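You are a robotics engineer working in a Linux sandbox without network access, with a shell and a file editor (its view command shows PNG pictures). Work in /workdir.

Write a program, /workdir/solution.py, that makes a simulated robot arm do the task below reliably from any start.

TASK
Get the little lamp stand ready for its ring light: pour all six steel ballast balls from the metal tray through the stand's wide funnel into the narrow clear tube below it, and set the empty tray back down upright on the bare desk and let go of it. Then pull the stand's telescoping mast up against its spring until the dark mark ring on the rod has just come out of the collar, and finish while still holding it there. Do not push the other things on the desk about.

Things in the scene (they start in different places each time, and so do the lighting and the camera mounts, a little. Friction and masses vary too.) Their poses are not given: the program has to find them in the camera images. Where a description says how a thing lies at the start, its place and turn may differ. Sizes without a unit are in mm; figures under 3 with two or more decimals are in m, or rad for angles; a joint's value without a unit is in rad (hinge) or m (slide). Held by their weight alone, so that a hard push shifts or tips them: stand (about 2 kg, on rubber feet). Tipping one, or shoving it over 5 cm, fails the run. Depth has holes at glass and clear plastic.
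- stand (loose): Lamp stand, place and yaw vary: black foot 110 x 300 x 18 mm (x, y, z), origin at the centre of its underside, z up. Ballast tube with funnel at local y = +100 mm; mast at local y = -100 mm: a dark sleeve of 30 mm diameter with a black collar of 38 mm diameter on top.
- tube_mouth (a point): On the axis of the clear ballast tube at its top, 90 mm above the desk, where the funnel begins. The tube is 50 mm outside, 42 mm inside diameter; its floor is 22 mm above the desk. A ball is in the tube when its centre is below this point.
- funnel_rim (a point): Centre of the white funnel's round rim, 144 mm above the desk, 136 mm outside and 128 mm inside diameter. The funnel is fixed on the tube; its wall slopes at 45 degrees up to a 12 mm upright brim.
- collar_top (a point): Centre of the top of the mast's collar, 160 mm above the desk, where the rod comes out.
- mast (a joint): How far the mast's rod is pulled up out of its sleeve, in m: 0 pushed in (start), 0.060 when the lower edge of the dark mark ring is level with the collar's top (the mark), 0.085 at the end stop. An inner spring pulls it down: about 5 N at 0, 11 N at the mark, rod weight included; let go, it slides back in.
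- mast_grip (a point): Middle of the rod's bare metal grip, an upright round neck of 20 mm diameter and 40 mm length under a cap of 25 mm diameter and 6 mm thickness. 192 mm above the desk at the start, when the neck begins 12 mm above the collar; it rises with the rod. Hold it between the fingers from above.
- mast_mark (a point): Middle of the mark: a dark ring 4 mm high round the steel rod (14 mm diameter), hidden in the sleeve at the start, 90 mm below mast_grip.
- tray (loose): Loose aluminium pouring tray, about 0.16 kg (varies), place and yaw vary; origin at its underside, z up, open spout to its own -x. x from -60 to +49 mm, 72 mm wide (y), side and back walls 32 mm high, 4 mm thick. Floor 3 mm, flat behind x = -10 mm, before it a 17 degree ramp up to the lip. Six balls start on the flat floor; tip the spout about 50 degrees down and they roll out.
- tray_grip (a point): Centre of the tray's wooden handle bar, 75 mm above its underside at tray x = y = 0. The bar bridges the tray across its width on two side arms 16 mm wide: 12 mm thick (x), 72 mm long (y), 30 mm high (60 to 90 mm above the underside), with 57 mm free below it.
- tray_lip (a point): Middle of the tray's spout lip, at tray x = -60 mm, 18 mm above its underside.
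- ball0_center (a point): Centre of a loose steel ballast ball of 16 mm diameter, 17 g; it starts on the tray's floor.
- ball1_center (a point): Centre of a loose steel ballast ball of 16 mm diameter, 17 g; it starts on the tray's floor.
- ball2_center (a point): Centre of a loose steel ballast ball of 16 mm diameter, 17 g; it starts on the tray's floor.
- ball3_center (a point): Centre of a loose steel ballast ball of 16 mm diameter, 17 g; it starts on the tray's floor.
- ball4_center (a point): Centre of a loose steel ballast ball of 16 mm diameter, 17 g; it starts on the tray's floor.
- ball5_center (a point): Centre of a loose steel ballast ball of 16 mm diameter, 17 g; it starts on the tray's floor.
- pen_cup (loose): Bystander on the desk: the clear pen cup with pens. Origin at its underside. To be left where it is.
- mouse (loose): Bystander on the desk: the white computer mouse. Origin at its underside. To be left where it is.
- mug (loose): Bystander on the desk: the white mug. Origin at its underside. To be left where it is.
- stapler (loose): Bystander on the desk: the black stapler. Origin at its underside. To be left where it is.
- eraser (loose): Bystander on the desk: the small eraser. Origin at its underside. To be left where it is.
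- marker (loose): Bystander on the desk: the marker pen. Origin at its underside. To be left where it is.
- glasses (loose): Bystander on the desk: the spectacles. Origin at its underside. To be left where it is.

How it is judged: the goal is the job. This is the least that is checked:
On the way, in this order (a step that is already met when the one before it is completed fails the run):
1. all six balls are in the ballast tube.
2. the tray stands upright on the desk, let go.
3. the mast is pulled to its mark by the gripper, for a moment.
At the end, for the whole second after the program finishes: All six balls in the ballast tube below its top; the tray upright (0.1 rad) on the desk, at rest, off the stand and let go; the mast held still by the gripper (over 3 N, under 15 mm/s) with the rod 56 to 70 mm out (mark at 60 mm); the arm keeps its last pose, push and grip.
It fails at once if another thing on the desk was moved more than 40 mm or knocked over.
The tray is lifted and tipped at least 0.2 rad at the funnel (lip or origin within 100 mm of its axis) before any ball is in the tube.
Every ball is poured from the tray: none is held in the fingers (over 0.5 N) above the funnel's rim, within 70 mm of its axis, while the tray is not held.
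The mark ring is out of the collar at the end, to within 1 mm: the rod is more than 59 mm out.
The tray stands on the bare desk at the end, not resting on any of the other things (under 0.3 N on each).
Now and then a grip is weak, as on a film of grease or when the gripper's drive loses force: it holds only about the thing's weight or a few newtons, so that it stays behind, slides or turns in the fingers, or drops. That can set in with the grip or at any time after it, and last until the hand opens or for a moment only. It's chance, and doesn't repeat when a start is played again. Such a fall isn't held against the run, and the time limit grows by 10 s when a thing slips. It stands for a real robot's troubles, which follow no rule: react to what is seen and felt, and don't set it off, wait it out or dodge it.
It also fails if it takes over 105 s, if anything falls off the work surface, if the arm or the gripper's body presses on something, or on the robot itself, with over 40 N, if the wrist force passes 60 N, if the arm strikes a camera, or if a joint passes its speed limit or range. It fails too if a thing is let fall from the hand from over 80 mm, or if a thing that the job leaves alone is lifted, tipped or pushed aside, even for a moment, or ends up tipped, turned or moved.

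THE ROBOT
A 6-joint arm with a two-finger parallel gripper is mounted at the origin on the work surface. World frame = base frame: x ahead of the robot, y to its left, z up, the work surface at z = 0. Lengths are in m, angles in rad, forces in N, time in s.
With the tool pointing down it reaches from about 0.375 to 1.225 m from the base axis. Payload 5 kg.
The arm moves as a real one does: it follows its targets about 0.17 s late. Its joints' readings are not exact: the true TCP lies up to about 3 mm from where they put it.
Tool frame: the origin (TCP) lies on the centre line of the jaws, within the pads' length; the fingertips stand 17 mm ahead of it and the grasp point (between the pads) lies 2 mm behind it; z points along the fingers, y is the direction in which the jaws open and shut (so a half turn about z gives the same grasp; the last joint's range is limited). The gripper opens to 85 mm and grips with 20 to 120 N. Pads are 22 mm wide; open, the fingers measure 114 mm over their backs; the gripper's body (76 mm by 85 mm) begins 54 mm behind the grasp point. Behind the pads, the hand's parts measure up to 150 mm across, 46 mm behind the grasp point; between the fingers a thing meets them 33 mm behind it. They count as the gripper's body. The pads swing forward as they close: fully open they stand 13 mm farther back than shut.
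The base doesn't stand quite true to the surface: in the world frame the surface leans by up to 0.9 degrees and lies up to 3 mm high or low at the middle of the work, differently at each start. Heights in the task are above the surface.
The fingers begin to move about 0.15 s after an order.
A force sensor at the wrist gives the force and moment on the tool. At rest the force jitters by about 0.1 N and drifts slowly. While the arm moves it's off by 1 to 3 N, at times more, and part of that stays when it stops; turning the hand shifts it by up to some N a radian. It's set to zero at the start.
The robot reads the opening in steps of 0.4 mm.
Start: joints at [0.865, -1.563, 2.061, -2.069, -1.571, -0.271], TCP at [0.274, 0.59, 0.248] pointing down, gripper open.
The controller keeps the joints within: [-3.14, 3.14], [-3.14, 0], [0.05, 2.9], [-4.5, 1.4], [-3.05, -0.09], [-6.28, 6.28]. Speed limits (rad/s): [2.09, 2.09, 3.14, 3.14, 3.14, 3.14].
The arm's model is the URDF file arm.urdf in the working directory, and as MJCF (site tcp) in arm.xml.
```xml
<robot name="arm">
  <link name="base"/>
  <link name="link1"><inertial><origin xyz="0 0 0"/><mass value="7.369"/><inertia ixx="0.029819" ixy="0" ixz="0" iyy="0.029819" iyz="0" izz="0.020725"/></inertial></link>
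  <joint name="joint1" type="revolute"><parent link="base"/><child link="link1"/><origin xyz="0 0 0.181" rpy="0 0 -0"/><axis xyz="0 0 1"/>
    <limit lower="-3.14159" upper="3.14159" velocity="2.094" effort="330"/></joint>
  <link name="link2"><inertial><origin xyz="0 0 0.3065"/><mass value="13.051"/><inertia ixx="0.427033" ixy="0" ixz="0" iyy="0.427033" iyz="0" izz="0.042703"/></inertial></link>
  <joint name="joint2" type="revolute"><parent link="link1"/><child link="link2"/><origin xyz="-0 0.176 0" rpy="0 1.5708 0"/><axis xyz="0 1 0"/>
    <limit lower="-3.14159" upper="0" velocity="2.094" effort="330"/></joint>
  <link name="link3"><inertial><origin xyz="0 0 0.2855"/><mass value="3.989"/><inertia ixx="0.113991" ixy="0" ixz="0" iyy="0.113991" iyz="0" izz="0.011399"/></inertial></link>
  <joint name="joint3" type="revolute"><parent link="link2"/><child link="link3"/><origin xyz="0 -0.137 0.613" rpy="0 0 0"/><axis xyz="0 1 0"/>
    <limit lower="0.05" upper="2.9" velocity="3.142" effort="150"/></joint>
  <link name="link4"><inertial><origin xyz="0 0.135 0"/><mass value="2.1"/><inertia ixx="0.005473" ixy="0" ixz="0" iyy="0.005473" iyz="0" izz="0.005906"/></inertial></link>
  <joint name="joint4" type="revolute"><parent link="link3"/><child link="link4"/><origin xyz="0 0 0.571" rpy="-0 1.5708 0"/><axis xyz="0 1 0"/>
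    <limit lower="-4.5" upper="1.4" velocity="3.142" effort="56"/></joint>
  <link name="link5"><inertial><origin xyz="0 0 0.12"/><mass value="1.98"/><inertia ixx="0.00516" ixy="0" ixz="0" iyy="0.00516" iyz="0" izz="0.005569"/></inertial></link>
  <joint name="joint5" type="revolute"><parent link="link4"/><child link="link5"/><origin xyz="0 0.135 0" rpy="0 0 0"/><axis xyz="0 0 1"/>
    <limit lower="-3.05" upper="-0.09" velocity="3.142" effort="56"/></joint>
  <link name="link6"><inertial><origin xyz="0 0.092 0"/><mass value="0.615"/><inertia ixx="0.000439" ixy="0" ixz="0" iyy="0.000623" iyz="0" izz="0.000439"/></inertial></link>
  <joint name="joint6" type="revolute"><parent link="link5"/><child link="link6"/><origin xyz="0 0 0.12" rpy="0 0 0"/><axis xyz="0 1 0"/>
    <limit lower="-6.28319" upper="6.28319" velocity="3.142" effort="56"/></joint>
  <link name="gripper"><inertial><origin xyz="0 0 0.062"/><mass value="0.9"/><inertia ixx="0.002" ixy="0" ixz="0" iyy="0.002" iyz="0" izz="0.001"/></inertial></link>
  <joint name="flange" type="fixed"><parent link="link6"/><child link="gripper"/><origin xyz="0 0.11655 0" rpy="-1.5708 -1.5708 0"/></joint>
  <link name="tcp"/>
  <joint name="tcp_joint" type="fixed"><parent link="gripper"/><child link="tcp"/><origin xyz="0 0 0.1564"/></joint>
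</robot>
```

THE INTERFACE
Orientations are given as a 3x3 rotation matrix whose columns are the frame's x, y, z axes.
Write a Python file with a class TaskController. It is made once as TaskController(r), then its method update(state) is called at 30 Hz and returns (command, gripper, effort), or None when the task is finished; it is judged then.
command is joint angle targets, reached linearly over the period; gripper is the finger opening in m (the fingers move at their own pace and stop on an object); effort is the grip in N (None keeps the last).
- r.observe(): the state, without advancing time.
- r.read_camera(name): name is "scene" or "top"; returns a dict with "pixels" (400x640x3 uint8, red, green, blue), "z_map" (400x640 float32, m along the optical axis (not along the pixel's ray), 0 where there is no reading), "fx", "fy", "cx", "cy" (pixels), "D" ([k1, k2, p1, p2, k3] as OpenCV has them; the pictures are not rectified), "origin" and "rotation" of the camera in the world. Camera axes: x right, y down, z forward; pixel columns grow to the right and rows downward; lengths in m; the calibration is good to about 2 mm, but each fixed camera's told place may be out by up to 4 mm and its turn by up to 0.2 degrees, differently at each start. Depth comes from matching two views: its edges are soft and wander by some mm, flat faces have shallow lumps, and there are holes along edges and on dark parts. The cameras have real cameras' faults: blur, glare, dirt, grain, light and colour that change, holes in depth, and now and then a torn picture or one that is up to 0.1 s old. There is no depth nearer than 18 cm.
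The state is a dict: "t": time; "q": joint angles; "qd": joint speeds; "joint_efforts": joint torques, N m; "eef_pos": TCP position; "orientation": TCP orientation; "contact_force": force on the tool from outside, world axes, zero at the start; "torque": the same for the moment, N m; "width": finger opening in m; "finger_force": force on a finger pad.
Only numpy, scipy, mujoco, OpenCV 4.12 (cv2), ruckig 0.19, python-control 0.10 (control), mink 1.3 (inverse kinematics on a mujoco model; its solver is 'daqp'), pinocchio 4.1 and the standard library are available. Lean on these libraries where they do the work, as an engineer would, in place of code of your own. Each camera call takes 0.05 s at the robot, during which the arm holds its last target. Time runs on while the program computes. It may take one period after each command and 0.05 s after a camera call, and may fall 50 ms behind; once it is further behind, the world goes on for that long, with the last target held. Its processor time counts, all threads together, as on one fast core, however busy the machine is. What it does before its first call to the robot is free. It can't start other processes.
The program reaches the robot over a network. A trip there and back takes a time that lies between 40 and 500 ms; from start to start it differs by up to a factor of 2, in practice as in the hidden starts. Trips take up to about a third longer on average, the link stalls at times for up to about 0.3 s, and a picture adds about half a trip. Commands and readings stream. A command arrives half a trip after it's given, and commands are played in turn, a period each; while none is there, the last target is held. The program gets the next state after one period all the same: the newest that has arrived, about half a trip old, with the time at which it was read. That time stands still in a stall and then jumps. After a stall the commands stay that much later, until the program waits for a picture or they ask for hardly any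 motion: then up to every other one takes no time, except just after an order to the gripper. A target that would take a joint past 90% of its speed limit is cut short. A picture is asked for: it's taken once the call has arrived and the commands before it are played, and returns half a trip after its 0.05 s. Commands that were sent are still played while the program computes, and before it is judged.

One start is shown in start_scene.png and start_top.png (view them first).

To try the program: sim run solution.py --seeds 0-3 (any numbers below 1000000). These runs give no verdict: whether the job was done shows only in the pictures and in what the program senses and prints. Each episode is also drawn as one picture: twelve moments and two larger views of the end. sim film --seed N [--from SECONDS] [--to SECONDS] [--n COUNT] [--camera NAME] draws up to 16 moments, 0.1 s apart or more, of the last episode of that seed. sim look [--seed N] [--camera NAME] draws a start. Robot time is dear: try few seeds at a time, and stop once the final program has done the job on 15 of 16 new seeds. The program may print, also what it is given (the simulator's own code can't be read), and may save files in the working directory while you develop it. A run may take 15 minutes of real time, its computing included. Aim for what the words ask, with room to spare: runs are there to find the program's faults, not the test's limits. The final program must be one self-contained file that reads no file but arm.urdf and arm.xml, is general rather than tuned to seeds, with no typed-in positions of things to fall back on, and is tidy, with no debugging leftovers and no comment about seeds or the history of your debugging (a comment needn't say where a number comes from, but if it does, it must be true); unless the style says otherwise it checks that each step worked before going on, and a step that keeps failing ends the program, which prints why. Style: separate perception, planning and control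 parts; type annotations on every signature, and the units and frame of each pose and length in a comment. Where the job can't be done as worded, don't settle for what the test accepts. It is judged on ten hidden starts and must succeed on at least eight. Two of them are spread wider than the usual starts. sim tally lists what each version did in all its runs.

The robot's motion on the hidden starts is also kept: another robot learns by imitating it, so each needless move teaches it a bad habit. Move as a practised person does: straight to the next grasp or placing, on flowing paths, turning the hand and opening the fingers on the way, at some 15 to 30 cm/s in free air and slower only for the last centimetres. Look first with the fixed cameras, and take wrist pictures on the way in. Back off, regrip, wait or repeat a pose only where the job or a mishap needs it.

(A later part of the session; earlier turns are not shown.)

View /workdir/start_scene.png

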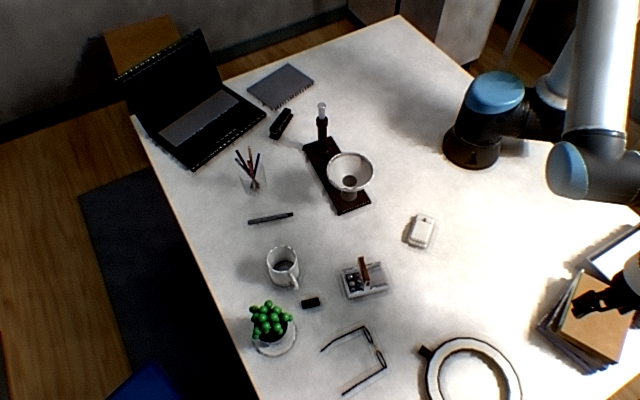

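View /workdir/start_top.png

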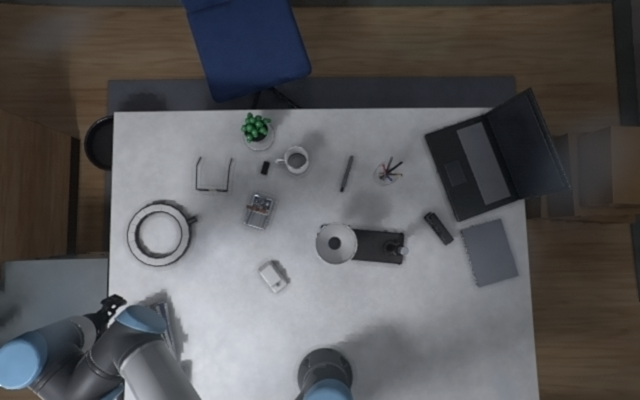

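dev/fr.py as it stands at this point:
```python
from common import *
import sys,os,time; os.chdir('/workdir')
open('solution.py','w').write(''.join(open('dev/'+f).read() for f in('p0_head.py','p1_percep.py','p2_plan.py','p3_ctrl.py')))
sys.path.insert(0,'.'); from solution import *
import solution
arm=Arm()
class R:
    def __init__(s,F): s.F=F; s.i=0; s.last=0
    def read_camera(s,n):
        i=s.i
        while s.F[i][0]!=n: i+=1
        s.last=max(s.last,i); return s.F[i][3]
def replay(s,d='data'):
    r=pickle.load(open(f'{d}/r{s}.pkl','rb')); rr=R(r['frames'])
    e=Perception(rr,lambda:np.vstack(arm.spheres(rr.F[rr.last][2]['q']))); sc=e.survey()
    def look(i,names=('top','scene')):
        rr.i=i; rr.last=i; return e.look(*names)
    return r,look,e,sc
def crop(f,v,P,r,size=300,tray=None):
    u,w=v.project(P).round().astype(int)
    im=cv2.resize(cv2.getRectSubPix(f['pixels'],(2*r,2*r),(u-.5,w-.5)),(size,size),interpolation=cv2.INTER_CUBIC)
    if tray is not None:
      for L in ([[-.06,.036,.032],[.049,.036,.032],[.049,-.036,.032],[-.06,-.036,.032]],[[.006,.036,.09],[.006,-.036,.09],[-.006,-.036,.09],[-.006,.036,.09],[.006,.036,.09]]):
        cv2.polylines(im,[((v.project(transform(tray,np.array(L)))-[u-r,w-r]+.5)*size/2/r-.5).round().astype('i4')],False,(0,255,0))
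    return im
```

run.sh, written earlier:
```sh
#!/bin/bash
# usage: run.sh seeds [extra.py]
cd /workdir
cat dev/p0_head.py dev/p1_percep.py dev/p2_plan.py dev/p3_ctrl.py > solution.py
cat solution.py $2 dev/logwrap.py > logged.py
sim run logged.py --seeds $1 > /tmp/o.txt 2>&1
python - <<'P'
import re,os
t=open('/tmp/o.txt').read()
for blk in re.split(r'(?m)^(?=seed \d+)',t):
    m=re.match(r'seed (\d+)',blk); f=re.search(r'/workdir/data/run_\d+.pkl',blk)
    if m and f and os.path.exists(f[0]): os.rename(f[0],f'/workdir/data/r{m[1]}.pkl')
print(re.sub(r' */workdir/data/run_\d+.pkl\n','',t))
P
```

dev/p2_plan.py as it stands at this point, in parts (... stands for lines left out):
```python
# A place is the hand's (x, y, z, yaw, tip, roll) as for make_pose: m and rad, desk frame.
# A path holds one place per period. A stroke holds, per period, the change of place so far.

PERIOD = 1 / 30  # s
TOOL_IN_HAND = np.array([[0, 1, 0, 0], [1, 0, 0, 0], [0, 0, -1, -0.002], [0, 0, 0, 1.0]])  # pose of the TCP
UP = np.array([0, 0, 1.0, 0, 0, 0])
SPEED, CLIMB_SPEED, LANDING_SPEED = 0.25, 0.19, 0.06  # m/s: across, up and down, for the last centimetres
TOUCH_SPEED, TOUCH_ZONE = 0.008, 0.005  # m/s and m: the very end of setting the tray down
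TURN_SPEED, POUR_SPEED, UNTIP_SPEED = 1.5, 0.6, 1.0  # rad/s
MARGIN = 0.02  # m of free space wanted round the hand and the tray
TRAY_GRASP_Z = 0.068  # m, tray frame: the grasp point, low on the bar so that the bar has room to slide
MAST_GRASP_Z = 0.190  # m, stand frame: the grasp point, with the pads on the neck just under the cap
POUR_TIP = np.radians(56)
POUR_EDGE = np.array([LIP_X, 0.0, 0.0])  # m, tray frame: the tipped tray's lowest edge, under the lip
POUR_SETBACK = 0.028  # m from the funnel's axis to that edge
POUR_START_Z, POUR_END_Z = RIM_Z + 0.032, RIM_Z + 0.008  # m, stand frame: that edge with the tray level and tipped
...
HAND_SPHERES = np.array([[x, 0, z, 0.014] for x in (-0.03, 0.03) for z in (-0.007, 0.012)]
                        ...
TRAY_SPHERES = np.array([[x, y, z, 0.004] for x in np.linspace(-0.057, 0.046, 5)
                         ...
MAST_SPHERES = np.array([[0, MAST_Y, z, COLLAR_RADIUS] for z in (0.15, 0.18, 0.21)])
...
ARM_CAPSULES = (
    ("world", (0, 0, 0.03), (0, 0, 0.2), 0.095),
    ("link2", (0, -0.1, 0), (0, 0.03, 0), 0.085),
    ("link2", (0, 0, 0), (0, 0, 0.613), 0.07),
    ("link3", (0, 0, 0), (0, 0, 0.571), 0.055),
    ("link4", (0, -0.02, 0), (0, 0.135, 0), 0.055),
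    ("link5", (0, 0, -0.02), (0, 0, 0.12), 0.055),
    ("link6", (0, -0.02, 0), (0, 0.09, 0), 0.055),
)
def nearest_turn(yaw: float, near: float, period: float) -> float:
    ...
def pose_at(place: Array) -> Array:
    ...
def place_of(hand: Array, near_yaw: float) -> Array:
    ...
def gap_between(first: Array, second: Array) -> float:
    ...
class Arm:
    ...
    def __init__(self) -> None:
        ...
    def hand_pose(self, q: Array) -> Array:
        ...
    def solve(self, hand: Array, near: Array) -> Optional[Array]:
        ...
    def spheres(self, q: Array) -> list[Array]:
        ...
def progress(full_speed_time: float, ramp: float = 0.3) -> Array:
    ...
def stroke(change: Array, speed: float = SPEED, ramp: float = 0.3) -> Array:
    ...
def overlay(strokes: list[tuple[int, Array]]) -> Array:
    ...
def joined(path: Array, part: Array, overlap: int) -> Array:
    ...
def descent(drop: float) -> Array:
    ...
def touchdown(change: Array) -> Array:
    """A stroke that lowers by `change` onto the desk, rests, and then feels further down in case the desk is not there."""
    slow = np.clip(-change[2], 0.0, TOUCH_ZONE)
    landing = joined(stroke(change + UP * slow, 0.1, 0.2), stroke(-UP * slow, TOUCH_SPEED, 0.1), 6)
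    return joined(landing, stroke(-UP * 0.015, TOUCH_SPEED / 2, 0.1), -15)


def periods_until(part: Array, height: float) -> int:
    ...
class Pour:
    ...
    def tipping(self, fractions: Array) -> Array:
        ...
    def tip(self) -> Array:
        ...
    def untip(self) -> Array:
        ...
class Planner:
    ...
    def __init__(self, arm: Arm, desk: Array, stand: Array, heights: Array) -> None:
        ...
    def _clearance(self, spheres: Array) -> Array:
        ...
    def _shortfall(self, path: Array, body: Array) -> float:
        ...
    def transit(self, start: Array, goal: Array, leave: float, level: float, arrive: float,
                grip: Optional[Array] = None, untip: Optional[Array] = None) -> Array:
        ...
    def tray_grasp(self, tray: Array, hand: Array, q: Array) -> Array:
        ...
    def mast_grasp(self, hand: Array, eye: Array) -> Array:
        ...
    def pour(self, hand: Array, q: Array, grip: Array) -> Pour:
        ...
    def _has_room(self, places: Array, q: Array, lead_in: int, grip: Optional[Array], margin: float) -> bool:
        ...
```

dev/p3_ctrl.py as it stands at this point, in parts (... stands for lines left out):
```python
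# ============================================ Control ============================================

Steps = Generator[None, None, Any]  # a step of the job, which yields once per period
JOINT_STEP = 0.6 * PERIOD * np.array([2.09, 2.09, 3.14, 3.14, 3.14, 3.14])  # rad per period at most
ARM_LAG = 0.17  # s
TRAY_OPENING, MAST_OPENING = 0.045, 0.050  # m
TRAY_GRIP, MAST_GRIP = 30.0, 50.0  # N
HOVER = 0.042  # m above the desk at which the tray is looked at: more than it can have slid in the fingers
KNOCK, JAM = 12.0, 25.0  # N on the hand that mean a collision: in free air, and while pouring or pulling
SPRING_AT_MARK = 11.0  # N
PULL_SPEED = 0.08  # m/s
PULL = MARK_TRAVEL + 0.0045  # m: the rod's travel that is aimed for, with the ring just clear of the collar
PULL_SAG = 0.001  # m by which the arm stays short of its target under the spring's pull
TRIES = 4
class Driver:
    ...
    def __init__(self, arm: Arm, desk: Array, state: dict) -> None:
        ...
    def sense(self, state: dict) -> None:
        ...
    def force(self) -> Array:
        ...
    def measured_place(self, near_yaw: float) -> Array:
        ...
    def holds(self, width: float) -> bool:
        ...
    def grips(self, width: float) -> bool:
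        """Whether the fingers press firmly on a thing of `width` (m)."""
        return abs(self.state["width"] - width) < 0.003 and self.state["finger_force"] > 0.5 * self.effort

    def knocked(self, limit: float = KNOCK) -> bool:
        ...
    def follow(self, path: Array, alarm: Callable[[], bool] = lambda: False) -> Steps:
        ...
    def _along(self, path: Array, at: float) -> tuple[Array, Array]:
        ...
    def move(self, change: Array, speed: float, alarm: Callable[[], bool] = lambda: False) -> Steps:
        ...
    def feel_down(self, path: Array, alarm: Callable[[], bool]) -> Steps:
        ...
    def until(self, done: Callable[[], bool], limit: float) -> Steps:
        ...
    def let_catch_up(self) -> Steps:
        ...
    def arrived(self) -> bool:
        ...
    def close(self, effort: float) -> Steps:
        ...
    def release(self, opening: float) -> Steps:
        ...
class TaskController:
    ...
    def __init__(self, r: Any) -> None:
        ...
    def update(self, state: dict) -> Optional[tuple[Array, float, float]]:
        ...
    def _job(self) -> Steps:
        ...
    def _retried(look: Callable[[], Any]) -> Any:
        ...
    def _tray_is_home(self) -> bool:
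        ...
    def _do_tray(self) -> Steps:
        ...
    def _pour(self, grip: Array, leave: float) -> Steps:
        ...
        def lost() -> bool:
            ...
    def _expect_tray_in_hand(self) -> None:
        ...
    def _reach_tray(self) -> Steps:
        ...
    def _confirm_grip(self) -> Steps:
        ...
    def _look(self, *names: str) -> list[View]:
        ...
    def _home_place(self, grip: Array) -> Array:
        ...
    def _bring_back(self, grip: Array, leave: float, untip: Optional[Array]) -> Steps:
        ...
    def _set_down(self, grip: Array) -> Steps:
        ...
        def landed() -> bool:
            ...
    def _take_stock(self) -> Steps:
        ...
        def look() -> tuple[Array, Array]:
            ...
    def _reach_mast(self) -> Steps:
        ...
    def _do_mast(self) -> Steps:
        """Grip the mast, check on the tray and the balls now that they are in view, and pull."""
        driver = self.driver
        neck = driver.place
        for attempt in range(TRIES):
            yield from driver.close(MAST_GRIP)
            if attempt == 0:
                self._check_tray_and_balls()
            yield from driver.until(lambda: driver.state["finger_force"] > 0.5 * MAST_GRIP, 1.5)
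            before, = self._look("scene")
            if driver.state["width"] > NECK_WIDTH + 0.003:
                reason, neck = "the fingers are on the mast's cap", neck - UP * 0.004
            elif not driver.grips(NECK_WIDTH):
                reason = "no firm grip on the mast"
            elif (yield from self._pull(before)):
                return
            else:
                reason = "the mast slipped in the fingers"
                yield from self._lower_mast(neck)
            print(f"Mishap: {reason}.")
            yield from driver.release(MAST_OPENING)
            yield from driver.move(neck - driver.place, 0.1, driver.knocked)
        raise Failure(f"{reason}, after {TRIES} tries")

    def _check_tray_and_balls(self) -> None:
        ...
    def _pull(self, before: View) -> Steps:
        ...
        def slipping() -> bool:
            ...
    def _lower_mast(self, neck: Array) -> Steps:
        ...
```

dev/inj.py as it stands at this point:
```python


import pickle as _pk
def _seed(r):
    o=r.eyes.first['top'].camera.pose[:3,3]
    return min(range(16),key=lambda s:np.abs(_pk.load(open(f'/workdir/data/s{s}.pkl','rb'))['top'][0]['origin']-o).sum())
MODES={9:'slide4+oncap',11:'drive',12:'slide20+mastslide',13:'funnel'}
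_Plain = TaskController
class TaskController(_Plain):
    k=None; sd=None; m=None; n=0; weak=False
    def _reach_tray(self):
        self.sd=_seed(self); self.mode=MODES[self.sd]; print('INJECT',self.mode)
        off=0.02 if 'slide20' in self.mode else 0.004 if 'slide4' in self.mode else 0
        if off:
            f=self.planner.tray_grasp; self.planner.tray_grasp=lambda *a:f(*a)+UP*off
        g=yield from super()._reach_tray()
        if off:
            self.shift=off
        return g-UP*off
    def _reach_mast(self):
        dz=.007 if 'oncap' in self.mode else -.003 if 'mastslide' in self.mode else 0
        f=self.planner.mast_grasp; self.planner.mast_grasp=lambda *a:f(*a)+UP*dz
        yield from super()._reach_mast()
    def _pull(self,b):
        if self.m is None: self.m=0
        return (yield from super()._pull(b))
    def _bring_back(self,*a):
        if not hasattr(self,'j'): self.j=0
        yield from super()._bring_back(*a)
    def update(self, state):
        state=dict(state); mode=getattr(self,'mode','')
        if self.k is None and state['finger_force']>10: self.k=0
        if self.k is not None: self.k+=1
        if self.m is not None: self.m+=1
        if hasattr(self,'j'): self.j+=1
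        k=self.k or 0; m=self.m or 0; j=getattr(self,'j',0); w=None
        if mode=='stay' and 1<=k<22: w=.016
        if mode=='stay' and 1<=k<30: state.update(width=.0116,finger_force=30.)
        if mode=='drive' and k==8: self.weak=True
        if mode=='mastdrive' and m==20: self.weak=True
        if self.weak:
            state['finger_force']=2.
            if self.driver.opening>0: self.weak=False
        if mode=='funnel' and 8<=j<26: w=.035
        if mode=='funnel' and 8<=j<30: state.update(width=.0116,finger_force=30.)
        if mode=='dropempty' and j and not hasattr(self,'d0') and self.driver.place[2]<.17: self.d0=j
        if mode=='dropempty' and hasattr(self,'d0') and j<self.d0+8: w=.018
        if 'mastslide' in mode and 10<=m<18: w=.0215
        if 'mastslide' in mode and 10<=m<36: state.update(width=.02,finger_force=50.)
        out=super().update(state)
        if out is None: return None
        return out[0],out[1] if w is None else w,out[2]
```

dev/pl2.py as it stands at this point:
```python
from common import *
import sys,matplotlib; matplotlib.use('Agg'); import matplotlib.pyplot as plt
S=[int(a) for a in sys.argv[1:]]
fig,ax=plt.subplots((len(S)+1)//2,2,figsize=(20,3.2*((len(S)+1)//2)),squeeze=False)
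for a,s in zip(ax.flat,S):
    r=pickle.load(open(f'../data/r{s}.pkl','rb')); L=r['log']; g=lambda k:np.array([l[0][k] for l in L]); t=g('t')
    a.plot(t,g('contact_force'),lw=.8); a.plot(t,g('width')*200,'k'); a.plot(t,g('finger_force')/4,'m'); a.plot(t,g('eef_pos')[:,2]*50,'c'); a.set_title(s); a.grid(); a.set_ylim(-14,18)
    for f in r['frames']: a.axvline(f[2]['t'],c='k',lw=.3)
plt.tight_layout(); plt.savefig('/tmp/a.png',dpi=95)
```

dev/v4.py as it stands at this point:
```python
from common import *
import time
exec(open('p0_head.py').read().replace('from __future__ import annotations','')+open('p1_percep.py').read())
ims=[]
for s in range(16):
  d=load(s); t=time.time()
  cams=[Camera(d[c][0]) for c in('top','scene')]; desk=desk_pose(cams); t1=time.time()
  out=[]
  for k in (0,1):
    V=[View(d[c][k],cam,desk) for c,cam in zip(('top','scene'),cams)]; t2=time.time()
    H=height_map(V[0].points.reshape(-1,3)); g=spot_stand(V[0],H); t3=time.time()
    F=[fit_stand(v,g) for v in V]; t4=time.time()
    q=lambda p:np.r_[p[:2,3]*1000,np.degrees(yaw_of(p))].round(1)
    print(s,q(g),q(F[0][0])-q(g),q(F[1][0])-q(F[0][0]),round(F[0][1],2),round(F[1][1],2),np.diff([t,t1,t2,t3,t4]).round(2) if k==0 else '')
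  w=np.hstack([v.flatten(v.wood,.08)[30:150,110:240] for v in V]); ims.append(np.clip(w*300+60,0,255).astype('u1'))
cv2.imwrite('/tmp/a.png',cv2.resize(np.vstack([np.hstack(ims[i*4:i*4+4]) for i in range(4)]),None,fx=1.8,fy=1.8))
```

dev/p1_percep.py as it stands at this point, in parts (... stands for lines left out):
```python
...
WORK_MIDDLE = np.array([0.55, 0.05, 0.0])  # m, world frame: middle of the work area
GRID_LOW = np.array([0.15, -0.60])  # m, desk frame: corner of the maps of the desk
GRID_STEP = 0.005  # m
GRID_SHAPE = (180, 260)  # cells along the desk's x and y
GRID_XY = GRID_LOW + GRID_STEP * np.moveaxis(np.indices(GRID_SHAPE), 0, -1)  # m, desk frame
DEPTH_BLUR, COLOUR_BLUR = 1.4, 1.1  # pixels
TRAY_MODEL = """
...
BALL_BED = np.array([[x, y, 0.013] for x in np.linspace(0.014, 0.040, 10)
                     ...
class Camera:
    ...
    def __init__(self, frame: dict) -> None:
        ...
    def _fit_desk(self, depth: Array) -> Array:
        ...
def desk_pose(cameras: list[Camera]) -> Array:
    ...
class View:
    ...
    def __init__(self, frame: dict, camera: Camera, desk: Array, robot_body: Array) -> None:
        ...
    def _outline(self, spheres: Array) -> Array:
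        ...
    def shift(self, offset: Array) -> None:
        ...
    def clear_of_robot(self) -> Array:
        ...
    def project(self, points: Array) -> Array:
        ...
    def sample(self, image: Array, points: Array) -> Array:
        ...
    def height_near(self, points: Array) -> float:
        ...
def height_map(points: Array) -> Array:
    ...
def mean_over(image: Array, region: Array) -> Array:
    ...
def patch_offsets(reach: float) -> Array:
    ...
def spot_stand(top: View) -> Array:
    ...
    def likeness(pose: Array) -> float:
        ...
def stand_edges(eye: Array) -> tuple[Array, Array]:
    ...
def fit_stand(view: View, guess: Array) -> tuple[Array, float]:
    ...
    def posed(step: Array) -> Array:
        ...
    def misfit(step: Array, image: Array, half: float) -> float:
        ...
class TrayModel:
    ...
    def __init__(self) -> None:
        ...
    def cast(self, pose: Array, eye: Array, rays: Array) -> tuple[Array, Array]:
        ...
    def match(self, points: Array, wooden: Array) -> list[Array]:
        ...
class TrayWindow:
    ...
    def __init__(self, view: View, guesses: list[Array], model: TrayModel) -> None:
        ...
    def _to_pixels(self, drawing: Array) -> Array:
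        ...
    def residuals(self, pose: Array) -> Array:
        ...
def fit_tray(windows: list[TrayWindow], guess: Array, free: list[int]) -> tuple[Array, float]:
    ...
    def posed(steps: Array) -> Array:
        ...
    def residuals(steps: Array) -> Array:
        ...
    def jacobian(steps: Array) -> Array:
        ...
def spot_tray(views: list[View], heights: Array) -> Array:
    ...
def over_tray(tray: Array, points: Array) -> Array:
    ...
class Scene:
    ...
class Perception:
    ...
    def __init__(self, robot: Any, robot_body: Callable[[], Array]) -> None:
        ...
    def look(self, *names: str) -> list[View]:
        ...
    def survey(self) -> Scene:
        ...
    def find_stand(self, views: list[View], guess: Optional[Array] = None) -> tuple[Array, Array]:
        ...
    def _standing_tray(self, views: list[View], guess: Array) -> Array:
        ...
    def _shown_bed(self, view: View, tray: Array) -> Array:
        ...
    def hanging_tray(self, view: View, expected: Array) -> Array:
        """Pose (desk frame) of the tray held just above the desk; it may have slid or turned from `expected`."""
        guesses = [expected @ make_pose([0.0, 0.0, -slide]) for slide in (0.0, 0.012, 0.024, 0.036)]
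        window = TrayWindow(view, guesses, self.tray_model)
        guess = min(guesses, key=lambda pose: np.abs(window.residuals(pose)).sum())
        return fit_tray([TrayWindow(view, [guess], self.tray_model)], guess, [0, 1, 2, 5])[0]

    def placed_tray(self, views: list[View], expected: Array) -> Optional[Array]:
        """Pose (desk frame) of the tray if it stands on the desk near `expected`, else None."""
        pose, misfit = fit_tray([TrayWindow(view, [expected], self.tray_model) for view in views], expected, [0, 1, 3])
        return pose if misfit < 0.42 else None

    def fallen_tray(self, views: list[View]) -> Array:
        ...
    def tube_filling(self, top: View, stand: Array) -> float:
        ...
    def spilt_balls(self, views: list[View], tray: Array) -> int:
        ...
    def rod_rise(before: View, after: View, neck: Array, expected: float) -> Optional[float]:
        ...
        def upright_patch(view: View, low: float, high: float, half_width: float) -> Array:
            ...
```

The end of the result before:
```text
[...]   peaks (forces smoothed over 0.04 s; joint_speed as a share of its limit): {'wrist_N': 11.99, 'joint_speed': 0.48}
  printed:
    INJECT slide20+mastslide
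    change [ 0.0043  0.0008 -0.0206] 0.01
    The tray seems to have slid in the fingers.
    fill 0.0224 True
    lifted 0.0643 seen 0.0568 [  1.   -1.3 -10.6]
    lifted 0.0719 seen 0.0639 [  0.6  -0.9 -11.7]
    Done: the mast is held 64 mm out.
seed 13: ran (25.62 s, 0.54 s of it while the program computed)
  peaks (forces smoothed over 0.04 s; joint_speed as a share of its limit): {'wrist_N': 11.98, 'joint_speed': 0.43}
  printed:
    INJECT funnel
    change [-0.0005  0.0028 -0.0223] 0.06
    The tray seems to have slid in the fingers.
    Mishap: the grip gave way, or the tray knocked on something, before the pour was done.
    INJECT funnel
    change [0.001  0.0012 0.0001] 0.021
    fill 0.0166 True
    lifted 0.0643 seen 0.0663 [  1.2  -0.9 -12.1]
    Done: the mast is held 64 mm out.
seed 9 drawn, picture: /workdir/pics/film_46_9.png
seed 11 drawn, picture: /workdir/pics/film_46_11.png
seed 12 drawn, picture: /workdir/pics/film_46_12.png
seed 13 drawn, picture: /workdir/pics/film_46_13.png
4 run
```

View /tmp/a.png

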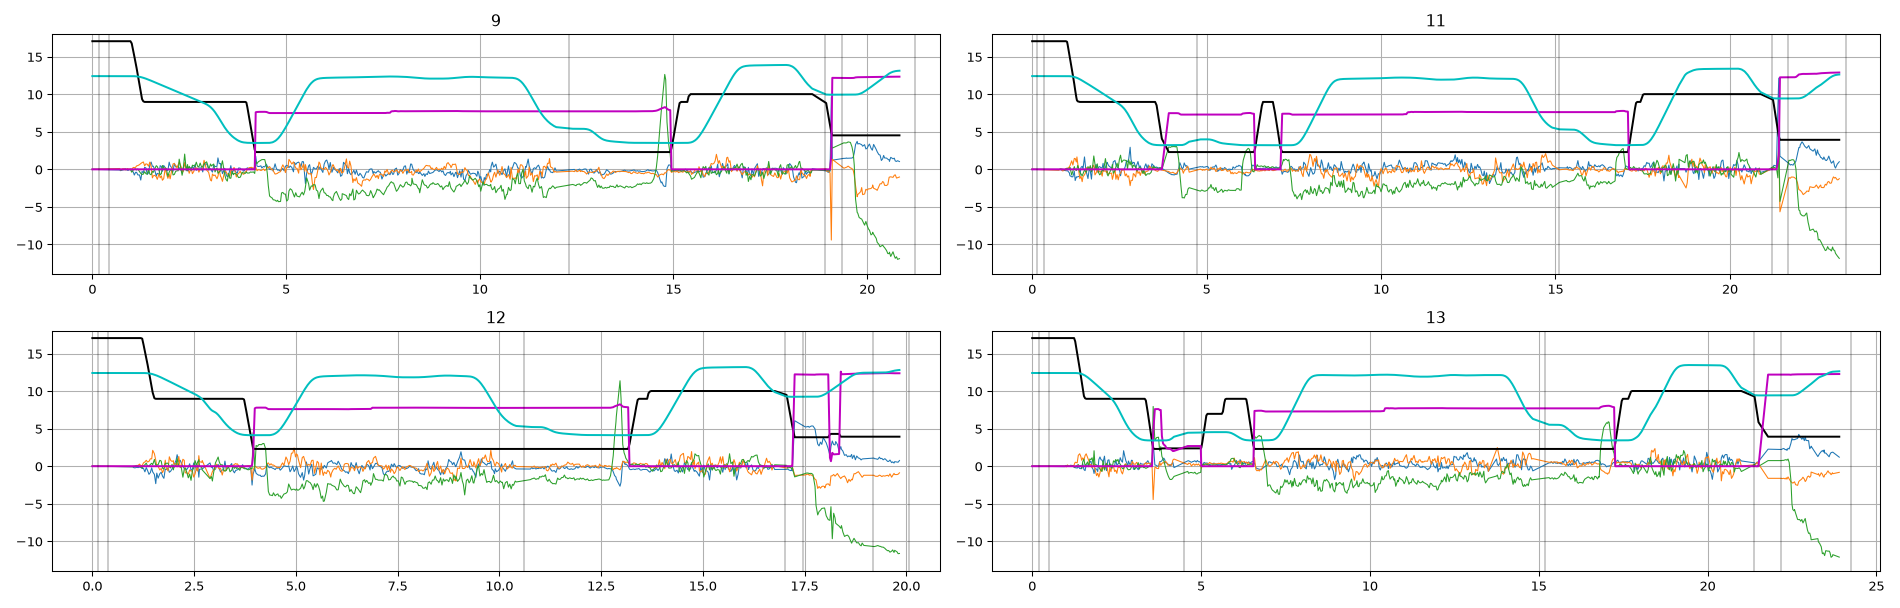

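```bash
cd /workdir/dev; sed -i 's/^TOUCH_SPEED, TOUCH_ZONE = 0.008, 0.005/TOUCH_SPEED, TOUCH_ZONE = 0.010, 0.004/; s/stroke(-UP \* 0.015, TOUCH_SPEED \/ 2, 0.1)/stroke(-UP * 0.015, 0.4 * TOUCH_SPEED, 0.1)/' p2_plan.py
sed -i 's/> 0.5 \* self.effort/> FIRM * self.effort/; s/> 0.5 \* MAST_GRIP/> FIRM * MAST_GRIP/; s/^HOVER = /FIRM = 0.75  # share of the ordered grip that the fingers must show\nHOVER = /' p3_ctrl.py
cat > fuzz.py <<'E'
from fr import *
rng=np.random.default_rng(int(sys.argv[1])); cells=np.dstack([GRID_XY,np.zeros(GRID_SHAPE)])
base=[]
for s in (0,3,6,9):
    r,look,e,sc=replay(s,'data0'); h=sc.heights.copy(); l=transform(np.linalg.inv(sc.stand),cells)
    h[(abs(l[...,0])<.1)&(abs(l[...,1])<.2)]=0; base.append((e,h,r['log'][0][0]))
n=0; bad=0; stats=[]
while n<60:
    e,h,st=base[rng.integers(4)]; h=h.copy()
    S=make_pose([rng.uniform(.38,.70),rng.uniform(-.28,.08),0],rng.uniform(-1.15,1.15)); T=make_pose([rng.uniform(.32,.68),rng.uniform(.12,.46),0],rng.uniform(-3.14,3.14))
    l=transform(np.linalg.inv(S),cells); foot=(abs(l[...,0])<.055)&(abs(l[...,1])<.15); near=(abs(l[...,0])<.08)&(abs(l[...,1])<.18)
    t=np.linalg.norm(cells-T[:3,3],axis=-1)<.075
    fun,mast=(transform(S,[0,y,0]) for y in(.1,-.1))
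    if (h[near]>.05).any() or (h[t]>.05).any() or (t&foot).any() or min(np.linalg.norm(p) for p in(fun,mast,T[:3,3]))<.38 or np.linalg.norm(fun-T[:3,3])<.135: continue
    n+=1; h[near|t]=0; h[foot]=.018
    pl=Planner(arm,e.desk,S,h); d=Driver(arm,e.desk,st); Q=[]; tag='reach'
    def go(p):
        for _ in d.follow(p): Q.append(d.q)
    try:
        g=pl.tray_grasp(T,d.place,d.q); go(pl.transit(d.place,g,.05,g[2]+.09,.05)); grip=np.linalg.inv(pose_at(g))@T
        tag='pour';po=pl.pour(g,d.q,grip); tag='carry'; go(joined(pl.transit(g,po.place,.03,g[2]+.03,0,grip),po.tip(),12))
        tag='back';go(pl.transit(d.place,g+UP*HOVER,.03,g[2]+POUR_START_Z,.015,grip,po.untip())); go(d.place+stroke(-UP*HOVER))
        tag='mast';m=pl.mast_grasp(d.place,e.first['scene'].pose[:3,3]); go(pl.transit(d.place,m,.05,m[2]+.08,.055))
    except Failure as f:
        print('FAIL',tag,f,S[:2,3],round(yaw_of(S),2),T[:2,3],round(yaw_of(T),2),np.linalg.norm(fun-T[:3,3])); continue
    Q=np.array(Q); sg=og=1
    for q in Q[::4]:
        P=arm.spheres(q); sg=min(sg,gap_between(np.vstack(P[:3]),np.vstack(P[4:])),gap_between(np.vstack(P[:4]),P[-1])); og=min(og,pl._clearance(moved_spheres(np.linalg.inv(e.desk),np.vstack(P[3:-1]))).min())
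    stats.append((len(Q)/30,abs(np.degrees(po.place[3]-g[3])),sg,og,Q[:,2].max(),(abs(np.diff(Q,axis=0))/JOINT_STEP).max()*.6,abs(np.diff(Q,2,axis=0)).max()*900))
st=np.array(stats); print('T turn selfgap obsgap q3 speed acc'); print(st.min(0),np.median(st,0),st.max(0),sep='\n')
E
python -c "import fr"; for i in 1 2 3; do OMP_NUM_THREADS=1 python fuzz.py $i > /tmp/f$i.txt 2>&1 & sleep 3; done; wait; cat /tmp/f?.txt
```

```bash
cd /workdir/dev; sed -i "s/MODES={.*/MODES={13:'funnel',1:'funnel'}/; s/if not hasattr(self,'j'): self.j=0/if not hasattr(self,'j') and self.poured: self.j=0/" inj.py; ./run.sh 1,13 dev/inj.py
```

```text
T turn selfgap obsgap q3 speed acc
[12.2     0.      0.0418  0.05    2.0969  0.3177  2.892 ]
[13.75    0.      0.0982  0.05    2.4917  0.4021  3.8799]
[16.8333 60.      0.1094  0.05    2.6687  0.588   6.9268]
T turn selfgap obsgap q3 speed acc
[11.7333  0.      0.0419  0.05    2.1453  0.3108  3.0419]
[13.4167  0.      0.105   0.05    2.4794  0.3663  3.6365]
[16.4    60.      0.1094  0.05    2.6702  0.6007  6.7874]
T turn selfgap obsgap q3 speed acc
[11.8333  0.      0.0418  0.05    2.1713  0.3115  2.8891]
[13.4     0.      0.1012  0.05    2.4819  0.3807  3.8022]
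[17.5333 45.      0.1094  0.05    2.6853  0.6002  6.797 ]
```

```text
seed 1: stopped at 10.57 s: the force at the wrist passed 60 N (10.57 s, 0.31 s of it while the program computed)
  peaks (forces smoothed over 0.04 s; joint_speed as a share of its limit): {'wrist_N': 60.27, 'joint_speed': 0.34}
  printed:
    INJECT funnel
seed 13: ran (17.97 s, 1.63 s of it while the program computed)
  peaks (forces smoothed over 0.04 s; joint_speed as a share of its limit): {'wrist_N': 14.95, 'joint_speed': 0.44}
  printed:
    INJECT funnel
    Mishap: the tray slipped out of the fingers.
    INJECT funnel
    Stopped: the tray has fallen so that its handle cannot be grasped.
seed 1 drawn, picture: /workdir/pics/film_48_1.png
seed 13 drawn, picture: /workdir/pics/film_48_13.png
2 run
```

```bash
cd /workdir/dev; python - <<'E'
from fr import *
L=pickle.load(open('data/r1.pkl','rb'))['log']
for st,o,p in L[-45::2]: print('%.2f'%st['t'],st['eef_pos'].round(3),st['contact_force'].round(1),'w%.4f ff%.1f'%(st['width'],st['finger_force']),o[1:],p[4].round(2))
r,look,e,sc=replay(13); F=r['frames']; e.tray_model.loaded=False; V=look(2); p=e.fallen_tray(V); print(p)
cv2.imwrite('/tmp/a.png',np.hstack([crop(F[i+2][3],V[i],transform(p,[0,0,.04]),50,500,p) for i in(0,1)])[...,::-1])
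E
cd ..; sim film --seed 1 --from 8.4 --to 10.57 --n 12 --camera scene
```

View /tmp/a.png

View /workdir/pics/film_48_1.png

```text
8.97 [0.588 0.128 0.24 ] [ 0.2 -1.4 -1.5] w0.0122 ff26.3 (0.0, 30.0) -0.0
9.03 [0.579 0.141 0.24 ] [ 0.1 -0.2 -1.9] w0.0119 ff27.1 (0.0, 30.0) -0.0
9.08 [0.571 0.151 0.24 ] [ 0.2 -0.  -1.6] w0.0119 ff26.8 (0.0, 30.0) -0.0
9.18 [0.555 0.168 0.24 ] [ 0.1  1.2 -1.5] w0.0119 ff26.7 (0.0, 30.0) -0.0
9.23 [0.545 0.179 0.24 ] [ 0.3  0.7 -0.8] w0.0119 ff26.7 (0.0, 30.0) 0.0
9.29 [0.535 0.189 0.24 ] [-0.5  2.3 -1.2] w0.0119 ff26.6 (0.0, 30.0) 0.0
9.38 [0.521 0.201 0.24 ] [-0.9 -0.8 -1.3] w0.0119 ff26.6 (0.0, 30.0) 0.0
9.43 [0.513 0.209 0.24 ] [-0.3  0.3 -1. ] w0.0119 ff26.6 (0.0, 30.0) 0.0
9.51 [0.499 0.221 0.237] [-0.7  0.1 -0.8] w0.0119 ff26.6 (0.0, 30.0) 0.0
9.56 [0.49  0.229 0.234] [ 0.1  0.8 -0. ] w0.0119 ff26.6 (0.0, 30.0) 0.0
9.63 [0.477 0.242 0.227] [-1.2 -0.3 -0.5] w0.0119 ff26.6 (0.0, 30.0) 0.0
9.71 [0.463 0.254 0.217] [-0.1  0.4  0.1] w0.0119 ff26.6 (0.0, 30.0) 0.0
9.77 [0.452 0.263 0.208] [-0.4  0.1  0. ] w0.0119 ff26.6 (0.0, 30.0) 0.0
9.85 [0.437 0.277 0.193] [-0.3 -0.3 -0.6] w0.0119 ff26.6 (0.0, 30.0) 0.0
9.90 [0.428 0.285 0.184] [-0.7 -0.2 -1.4] w0.0119 ff26.6 (0.0, 30.0) 0.0
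9.93 [0.421 0.291 0.178] [-0.1  0.3 -1.8] w0.0119 ff26.6 (0.0, 30.0) 0.0
10.03 [0.404 0.306 0.16 ] [-0.4  0.1 -1.9] w0.0119 ff26.6 (0.0, 30.0) 0.0
10.12 [0.391 0.317 0.147] [-0.8  0.4 -1.2] w0.0119 ff26.5 (0.0, 30.0) 0.0
10.16 [0.386 0.322 0.141] [-1.6  0.7 -1.2] w0.0119 ff26.5 (0.0, 30.0) 0.0
10.23 [0.379 0.328 0.132] [-1.2  0.7 -0.7] w0.0119 ff26.5 (0.0, 30.0) 0.0
10.29 [0.375 0.331 0.127] [-0.   0.1 -1.5] w0.0119 ff26.5 (0.0, 30.0) 0.0
10.38 [0.373 0.333 0.12 ] [-0.4  0.3 -1.6] w0.0119 ff26.5 (0.0, 30.0) 0.0
10.44 [0.372 0.334 0.116] [ 0.6 -1.5 11.3] w0.0119 ff29.0 (0.0, 30.0) 0.0
[[ 0.5686  0.3138 -0.7604  0.626 ]
 [ 0.3428  0.7499  0.5658  0.0057]
 [ 0.7478 -0.5824  0.3188  0.1452]
 [ 0.      0.      0.      1.    ]]
picture: /workdir/pics/part_1_1.png
```

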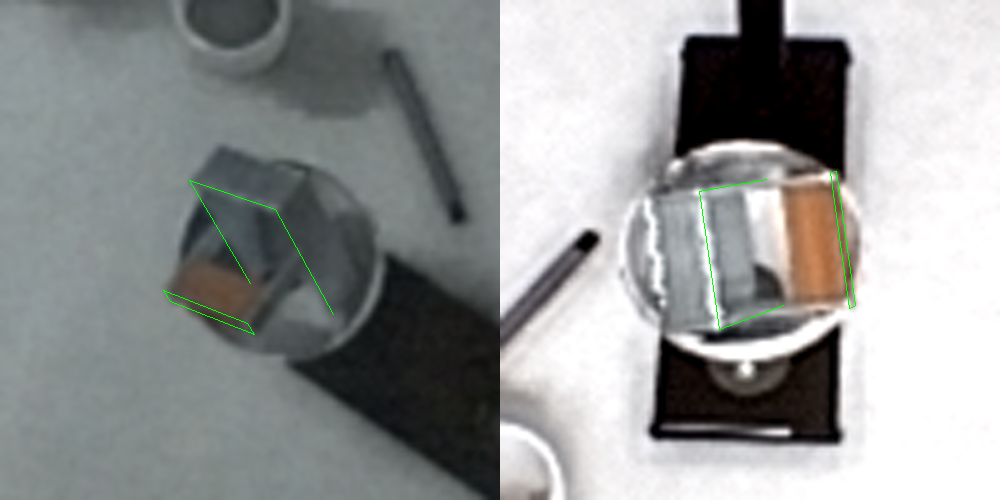

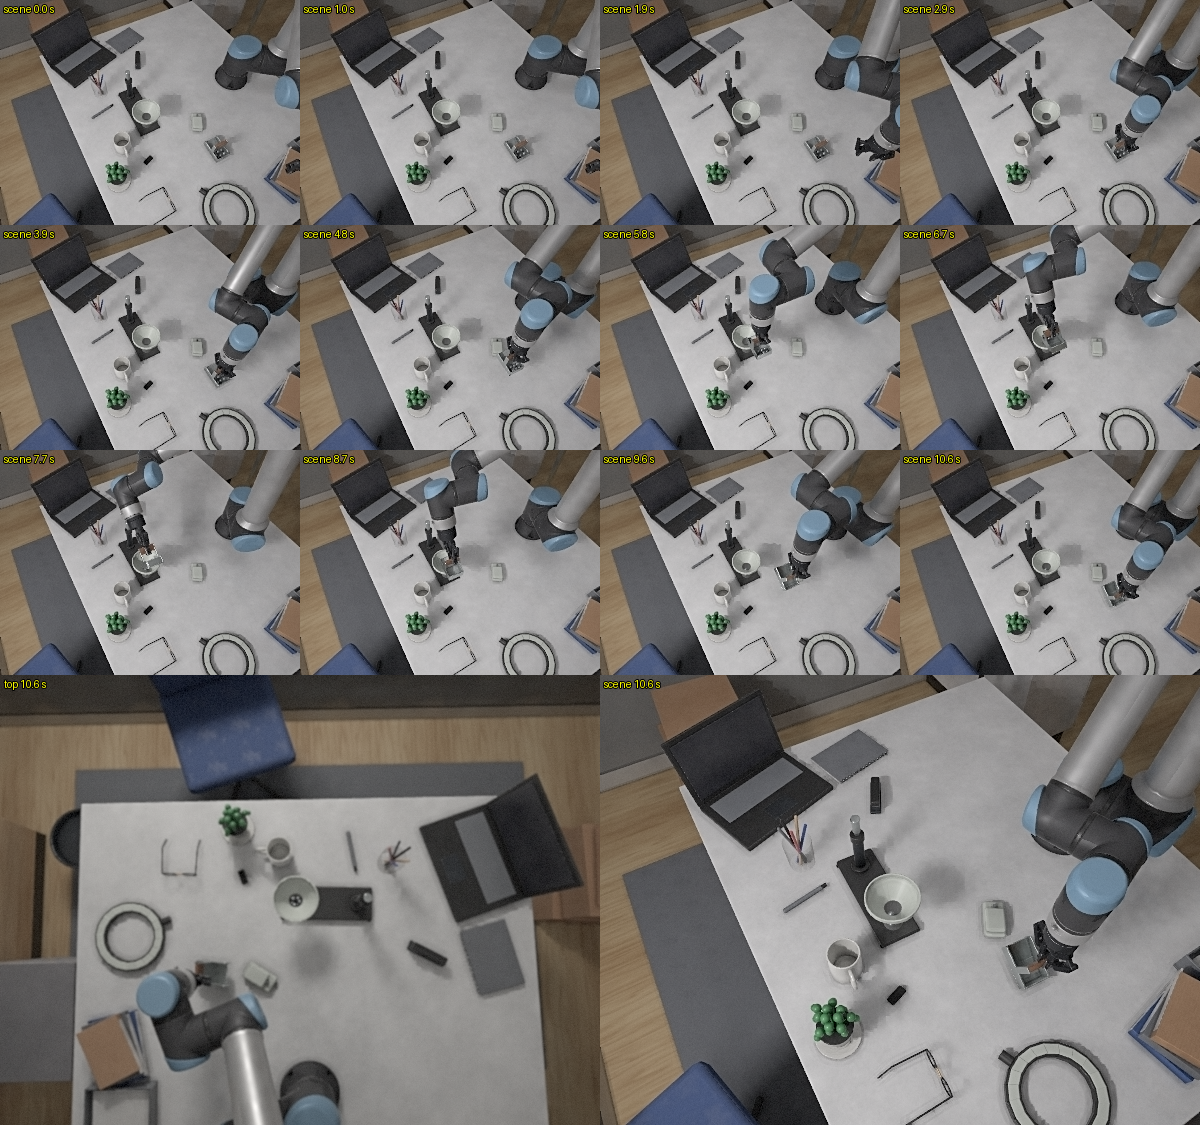

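```bash
cd /workdir/dev; python - <<'E'
s=open('p1_percep.py').read()
i=s.index("        guesses = [expected @ make_pose([0.0, 0.0, -slide])"); j=s.index("    def placed_tray(")
s=s[:i]+'''        slid = [expected @ make_pose([0.0, 0.0, -slide]) for slide in np.arange(0.0, 0.05, 0.012)]
        guess = self._likeliest(view, slid)
        if guess is not slid[0]:
            turns = [make_pose([0.0, 0.0, BAR_Z], roll=roll) @ make_pose([0.0, 0.0, -BAR_Z])
                     for roll in np.linspace(-0.9, 0.9, 7)]
            guess = self._likeliest(view, [pose @ turn for pose in slid for turn in turns])
        return fit_tray([TrayWindow(view, [guess], self.tray_model)], guess, [0, 1, 2, 5])[0]

    def _likeliest(self, view: View, guesses: list[Array]) -> Array:
        """The one of the tray's poses `guesses` (desk frame) that is most like the view."""
        window = TrayWindow(view, guesses, self.tray_model)
        return min(guesses, key=lambda pose: np.abs(window.residuals(pose)).sum())

'''+s[j:]
open('p1_percep.py','w').write(s)
s=open('p3_ctrl.py').read()
s=s.replace("HOVER = 0.042  # m above the desk at which the tray is looked at: more than it can have slid in the fingers","HOVER = 0.058  # m above the desk at which the tray is looked at, in case it hangs lower than when it was taken")
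s=s.replace("stroke(change + UP * slow, 0.1, 0.2)","X")
open('p3_ctrl.py','w').write(s)
s=open('p2_plan.py').read()
s=s.replace("stroke(change + UP * slow, 0.1, 0.2)","stroke(change + UP * slow, 0.12, 0.2)")
open('p2_plan.py','w').write(s)
s=open('inj.py').read()
import re
s=re.sub(r"MODES=\{.*","MODES={2:'drop',3:'drop',5:'drop',14:'drop'}",s)
s=s.replace("        out=super().update(state)\n","""        if mode=='drop' and j=={2:2,3:22,5:40,14:50}[self.sd]: self.open=True
        if getattr(self,'open',False):
            self.n+=1; w=.04 if self.n<14 else None
            if self.n>=14: self.open=False
        out=super().update(state)
""")
open('inj.py','w').write(s)
E
./run.sh 2,3,5,14 dev/inj.py
```

```text
seed 2: ran (32.56 s, 1.85 s of it while the program computed)
  peaks (forces smoothed over 0.04 s; joint_speed as a share of its limit): {'wrist_N': 11.98, 'joint_speed': 0.56}
  printed:
    INJECT drop
    Mishap: the tray slipped out of the fingers.
    INJECT drop
    change [0.0024 0.0027 0.0004] 0.015
    fill 0.0176 True
    lifted 0.0644 seen 0.0654 [  0.7  -0.9 -11.8]
    Done: the mast is held 64 mm out.
seed 3: ran (16.42 s, 1.56 s of it while the program computed)
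  peaks (forces smoothed over 0.04 s; joint_speed as a share of its limit): {'wrist_N': 3.96, 'joint_speed': 0.38}
  printed:
    INJECT drop
    Mishap: the tray slipped out of the fingers.
    INJECT drop
    Stopped: the tray has fallen so that its handle cannot be grasped.
seed 5: ran (34.54 s, 2.2 s of it while the program computed)
  peaks (forces smoothed over 0.04 s; joint_speed as a share of its limit): {'wrist_N': 12.03, 'joint_speed': 0.35}
  printed:
    INJECT drop
    change [-0.0006 -0.0044 -0.0142] -0.05
    The tray seems to have slid in the fingers.
    Mishap: the grip gave way, or the tray knocked on something, before the pour was done.
    INJECT drop
    Mishap: the tray slipped out of the fingers.
    INJECT drop
    change [-0.0001 -0.0001 -0.0022] -0.014
    fill 0.0219 True
    lifted 0.0643 seen 0.0648 [  1.6  -1.3 -12.2]
    Done: the mast is held 64 mm out.
seed 14: ran (17.03 s, 1.68 s of it while the program computed)
  peaks (forces smoothed over 0.04 s; joint_speed as a share of its limit): {'wrist_N': 3.66, 'joint_speed': 0.35}
  printed:
    INJECT drop
    Mishap: the tray slipped out of the fingers.
    INJECT drop
    Stopped: the tray has fallen so that its handle cannot be grasped.
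seed 2 drawn, picture: /workdir/pics/film_52_2.png
seed 3 drawn, picture: /workdir/pics/film_52_3.png
seed 5 drawn, picture: /workdir/pics/film_52_5.png
seed 14 drawn, picture: /workdir/pics/film_52_14.png
4 run
```

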